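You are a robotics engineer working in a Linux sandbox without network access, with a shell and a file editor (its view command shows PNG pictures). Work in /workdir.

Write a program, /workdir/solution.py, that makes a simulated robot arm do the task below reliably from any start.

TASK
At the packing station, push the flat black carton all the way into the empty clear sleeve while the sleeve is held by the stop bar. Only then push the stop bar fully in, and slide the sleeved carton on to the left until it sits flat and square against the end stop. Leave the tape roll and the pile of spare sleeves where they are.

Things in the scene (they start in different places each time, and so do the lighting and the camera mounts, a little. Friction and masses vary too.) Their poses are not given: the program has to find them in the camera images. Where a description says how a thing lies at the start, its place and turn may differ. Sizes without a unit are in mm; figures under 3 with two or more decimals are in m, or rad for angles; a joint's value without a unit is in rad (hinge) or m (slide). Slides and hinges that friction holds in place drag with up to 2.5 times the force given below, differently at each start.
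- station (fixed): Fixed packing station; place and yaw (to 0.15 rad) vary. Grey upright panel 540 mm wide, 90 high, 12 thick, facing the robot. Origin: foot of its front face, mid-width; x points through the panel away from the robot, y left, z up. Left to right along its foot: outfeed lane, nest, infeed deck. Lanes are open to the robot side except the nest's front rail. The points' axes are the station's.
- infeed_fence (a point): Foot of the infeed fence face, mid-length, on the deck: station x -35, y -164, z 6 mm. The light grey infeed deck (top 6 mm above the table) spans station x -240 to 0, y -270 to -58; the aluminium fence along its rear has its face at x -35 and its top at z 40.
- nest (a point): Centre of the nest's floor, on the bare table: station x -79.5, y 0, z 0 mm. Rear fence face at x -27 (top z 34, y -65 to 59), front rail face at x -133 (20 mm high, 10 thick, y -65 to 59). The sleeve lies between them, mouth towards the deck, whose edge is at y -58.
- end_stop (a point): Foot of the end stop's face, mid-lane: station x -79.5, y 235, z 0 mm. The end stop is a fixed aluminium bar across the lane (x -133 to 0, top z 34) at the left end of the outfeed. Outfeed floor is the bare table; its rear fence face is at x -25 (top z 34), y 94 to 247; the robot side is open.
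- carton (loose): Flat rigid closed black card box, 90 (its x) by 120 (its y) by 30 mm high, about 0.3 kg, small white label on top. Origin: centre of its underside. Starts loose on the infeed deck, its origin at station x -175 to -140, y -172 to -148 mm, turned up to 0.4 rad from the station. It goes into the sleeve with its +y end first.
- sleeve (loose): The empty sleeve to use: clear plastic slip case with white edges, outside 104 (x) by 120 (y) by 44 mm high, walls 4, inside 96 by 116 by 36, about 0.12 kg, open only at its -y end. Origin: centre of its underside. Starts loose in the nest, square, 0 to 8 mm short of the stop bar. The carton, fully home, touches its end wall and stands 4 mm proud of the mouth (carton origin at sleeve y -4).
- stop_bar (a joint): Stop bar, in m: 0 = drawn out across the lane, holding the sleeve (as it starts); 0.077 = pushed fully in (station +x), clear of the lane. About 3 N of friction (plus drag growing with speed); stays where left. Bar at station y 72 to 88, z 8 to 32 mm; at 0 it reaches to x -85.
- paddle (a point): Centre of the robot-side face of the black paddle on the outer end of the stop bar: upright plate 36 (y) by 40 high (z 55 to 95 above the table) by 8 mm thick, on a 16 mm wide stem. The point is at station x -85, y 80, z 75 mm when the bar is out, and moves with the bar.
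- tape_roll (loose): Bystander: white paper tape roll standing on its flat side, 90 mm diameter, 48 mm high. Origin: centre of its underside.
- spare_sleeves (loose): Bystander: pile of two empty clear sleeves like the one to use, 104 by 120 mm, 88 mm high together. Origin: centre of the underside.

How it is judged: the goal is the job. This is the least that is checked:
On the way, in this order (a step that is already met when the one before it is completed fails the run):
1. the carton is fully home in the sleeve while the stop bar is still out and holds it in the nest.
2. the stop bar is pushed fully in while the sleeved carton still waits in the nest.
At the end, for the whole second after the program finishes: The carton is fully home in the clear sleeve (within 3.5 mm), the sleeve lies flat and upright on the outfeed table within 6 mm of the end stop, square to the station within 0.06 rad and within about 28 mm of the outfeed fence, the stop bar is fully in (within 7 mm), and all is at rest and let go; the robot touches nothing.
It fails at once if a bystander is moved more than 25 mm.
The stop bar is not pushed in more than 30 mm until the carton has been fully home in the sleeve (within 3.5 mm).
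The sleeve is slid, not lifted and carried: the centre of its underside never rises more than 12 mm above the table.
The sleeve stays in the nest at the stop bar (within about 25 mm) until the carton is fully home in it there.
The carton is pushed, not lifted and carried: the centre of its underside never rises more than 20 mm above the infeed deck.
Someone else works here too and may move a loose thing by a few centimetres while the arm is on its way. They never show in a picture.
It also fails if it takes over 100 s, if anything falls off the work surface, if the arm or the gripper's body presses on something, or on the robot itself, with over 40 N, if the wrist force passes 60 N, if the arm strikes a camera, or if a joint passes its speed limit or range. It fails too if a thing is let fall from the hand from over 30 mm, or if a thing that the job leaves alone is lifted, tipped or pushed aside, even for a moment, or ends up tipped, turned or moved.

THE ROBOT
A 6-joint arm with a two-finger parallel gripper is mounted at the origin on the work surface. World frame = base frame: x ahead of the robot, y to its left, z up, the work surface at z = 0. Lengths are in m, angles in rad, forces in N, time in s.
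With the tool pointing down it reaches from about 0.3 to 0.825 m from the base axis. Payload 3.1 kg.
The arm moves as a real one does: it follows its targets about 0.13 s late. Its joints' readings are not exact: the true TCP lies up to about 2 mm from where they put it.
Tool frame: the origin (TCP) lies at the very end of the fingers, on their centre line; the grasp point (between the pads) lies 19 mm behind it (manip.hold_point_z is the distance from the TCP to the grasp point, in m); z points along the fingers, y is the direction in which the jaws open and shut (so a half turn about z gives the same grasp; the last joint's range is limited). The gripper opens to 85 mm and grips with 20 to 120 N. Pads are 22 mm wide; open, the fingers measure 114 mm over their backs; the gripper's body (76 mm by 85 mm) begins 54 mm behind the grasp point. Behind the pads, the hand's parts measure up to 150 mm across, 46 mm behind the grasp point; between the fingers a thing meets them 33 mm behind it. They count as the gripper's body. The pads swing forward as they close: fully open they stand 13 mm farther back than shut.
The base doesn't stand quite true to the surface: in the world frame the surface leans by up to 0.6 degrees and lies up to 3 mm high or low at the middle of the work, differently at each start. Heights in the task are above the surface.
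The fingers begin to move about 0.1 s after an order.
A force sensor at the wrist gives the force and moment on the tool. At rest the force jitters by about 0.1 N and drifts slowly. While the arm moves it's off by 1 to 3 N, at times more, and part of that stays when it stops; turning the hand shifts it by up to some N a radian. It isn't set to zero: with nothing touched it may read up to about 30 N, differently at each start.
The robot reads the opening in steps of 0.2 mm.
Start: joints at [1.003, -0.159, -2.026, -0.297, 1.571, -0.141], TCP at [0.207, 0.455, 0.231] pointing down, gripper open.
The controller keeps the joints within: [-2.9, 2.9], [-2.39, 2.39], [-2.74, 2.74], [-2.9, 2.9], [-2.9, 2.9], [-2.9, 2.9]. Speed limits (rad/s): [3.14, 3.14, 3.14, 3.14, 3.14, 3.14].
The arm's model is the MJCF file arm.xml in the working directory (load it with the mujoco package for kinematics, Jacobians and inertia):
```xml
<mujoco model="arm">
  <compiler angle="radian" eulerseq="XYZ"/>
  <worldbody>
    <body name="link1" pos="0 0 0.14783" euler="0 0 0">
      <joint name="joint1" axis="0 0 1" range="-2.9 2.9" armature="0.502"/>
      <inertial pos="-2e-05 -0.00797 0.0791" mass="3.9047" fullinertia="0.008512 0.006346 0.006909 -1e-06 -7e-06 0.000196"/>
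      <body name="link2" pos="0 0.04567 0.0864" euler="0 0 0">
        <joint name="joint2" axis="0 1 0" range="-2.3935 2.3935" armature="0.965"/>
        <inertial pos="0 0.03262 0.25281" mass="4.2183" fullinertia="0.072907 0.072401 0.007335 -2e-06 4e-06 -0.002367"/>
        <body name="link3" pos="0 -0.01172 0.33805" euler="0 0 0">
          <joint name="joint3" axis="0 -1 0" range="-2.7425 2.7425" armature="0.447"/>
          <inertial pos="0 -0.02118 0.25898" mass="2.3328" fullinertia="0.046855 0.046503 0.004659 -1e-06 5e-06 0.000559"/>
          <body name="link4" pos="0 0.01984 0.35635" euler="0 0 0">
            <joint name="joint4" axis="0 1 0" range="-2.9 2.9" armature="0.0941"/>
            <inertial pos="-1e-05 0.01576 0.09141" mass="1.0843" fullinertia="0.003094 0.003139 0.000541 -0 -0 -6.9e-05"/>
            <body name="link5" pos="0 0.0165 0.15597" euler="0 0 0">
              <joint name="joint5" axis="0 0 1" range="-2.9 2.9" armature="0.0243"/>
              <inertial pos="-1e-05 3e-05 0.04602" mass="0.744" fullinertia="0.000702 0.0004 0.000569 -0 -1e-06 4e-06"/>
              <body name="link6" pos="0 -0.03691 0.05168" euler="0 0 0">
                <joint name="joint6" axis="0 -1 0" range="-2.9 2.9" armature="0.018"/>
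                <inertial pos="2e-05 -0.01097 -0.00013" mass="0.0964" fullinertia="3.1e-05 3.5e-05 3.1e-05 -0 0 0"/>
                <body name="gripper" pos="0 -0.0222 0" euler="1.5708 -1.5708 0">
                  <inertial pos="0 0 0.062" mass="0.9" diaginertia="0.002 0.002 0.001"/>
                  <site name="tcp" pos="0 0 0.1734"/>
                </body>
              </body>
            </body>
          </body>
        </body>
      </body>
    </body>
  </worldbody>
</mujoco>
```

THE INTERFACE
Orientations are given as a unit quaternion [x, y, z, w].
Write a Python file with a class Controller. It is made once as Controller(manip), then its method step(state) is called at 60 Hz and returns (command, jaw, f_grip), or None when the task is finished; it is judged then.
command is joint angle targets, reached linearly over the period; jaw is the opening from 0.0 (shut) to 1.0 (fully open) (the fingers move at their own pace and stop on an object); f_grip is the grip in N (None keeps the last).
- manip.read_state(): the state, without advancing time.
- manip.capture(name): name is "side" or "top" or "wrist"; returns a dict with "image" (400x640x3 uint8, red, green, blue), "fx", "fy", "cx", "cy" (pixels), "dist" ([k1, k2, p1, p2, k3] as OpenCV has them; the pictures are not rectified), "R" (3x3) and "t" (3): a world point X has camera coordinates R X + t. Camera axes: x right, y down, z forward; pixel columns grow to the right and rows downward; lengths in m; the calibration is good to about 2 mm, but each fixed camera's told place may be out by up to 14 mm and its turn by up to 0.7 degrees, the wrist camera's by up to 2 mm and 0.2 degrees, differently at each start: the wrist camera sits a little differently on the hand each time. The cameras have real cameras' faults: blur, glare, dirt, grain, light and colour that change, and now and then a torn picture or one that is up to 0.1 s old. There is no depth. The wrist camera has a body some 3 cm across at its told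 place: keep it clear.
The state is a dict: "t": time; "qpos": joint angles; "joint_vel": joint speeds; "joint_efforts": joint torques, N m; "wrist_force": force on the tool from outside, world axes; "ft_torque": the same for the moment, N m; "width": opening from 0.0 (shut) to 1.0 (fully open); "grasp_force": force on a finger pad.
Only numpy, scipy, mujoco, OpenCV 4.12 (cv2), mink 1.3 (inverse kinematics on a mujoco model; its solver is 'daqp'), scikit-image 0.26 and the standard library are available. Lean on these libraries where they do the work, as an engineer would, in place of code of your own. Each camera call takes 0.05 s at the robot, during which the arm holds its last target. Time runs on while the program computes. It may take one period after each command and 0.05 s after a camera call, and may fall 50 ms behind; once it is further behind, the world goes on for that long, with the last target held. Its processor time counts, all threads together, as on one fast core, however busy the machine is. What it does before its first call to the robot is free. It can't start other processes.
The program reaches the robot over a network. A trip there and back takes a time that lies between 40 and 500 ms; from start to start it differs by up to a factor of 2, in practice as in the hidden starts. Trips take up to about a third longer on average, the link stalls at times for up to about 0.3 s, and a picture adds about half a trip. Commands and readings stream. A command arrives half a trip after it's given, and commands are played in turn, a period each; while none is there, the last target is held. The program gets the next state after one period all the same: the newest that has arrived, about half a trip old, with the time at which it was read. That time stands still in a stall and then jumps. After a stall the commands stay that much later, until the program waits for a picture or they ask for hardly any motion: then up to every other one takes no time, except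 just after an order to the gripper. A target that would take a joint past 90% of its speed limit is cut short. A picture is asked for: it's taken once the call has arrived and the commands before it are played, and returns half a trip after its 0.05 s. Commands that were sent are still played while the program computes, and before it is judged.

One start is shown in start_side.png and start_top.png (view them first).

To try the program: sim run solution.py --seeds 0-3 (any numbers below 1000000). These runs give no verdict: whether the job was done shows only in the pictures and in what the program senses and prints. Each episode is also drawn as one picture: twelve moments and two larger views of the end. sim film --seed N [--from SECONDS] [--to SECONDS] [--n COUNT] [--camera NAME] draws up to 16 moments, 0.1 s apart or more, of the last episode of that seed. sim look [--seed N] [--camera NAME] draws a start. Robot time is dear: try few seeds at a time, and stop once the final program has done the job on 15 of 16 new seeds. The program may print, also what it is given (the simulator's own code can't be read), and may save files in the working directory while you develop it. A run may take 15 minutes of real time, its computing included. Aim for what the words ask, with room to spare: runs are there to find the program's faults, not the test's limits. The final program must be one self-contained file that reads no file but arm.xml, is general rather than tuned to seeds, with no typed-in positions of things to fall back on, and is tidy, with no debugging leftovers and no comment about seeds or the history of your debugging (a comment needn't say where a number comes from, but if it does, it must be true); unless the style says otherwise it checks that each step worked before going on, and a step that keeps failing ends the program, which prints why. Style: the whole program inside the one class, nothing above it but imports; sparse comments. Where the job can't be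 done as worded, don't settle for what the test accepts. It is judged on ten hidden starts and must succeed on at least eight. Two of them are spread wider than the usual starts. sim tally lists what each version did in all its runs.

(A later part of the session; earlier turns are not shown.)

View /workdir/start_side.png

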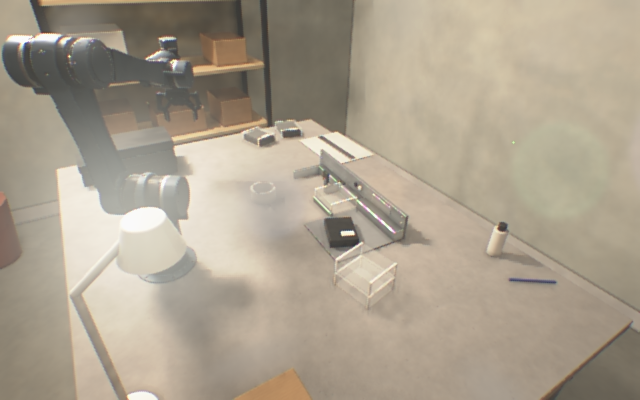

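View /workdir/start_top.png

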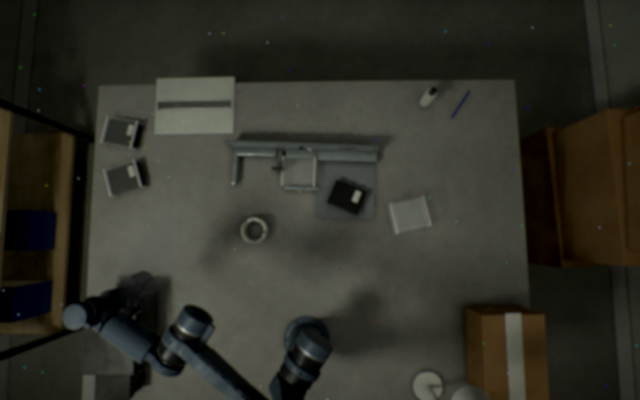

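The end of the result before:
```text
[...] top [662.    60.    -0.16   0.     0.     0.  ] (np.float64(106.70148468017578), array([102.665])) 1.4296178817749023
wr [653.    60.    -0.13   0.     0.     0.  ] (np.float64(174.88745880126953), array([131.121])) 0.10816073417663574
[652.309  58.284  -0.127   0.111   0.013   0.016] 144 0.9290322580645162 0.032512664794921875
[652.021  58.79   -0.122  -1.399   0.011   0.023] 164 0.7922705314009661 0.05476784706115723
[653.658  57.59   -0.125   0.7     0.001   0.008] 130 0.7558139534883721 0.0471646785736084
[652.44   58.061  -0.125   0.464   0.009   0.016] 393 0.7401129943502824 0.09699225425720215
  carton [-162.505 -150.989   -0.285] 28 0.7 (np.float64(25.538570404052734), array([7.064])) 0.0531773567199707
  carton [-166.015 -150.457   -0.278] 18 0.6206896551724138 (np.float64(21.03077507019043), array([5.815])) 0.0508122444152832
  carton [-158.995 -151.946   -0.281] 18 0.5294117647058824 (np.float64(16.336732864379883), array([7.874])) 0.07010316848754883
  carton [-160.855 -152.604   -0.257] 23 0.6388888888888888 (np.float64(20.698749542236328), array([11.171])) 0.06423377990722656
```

View /workdir/m0.png

View /workdir/m3.png

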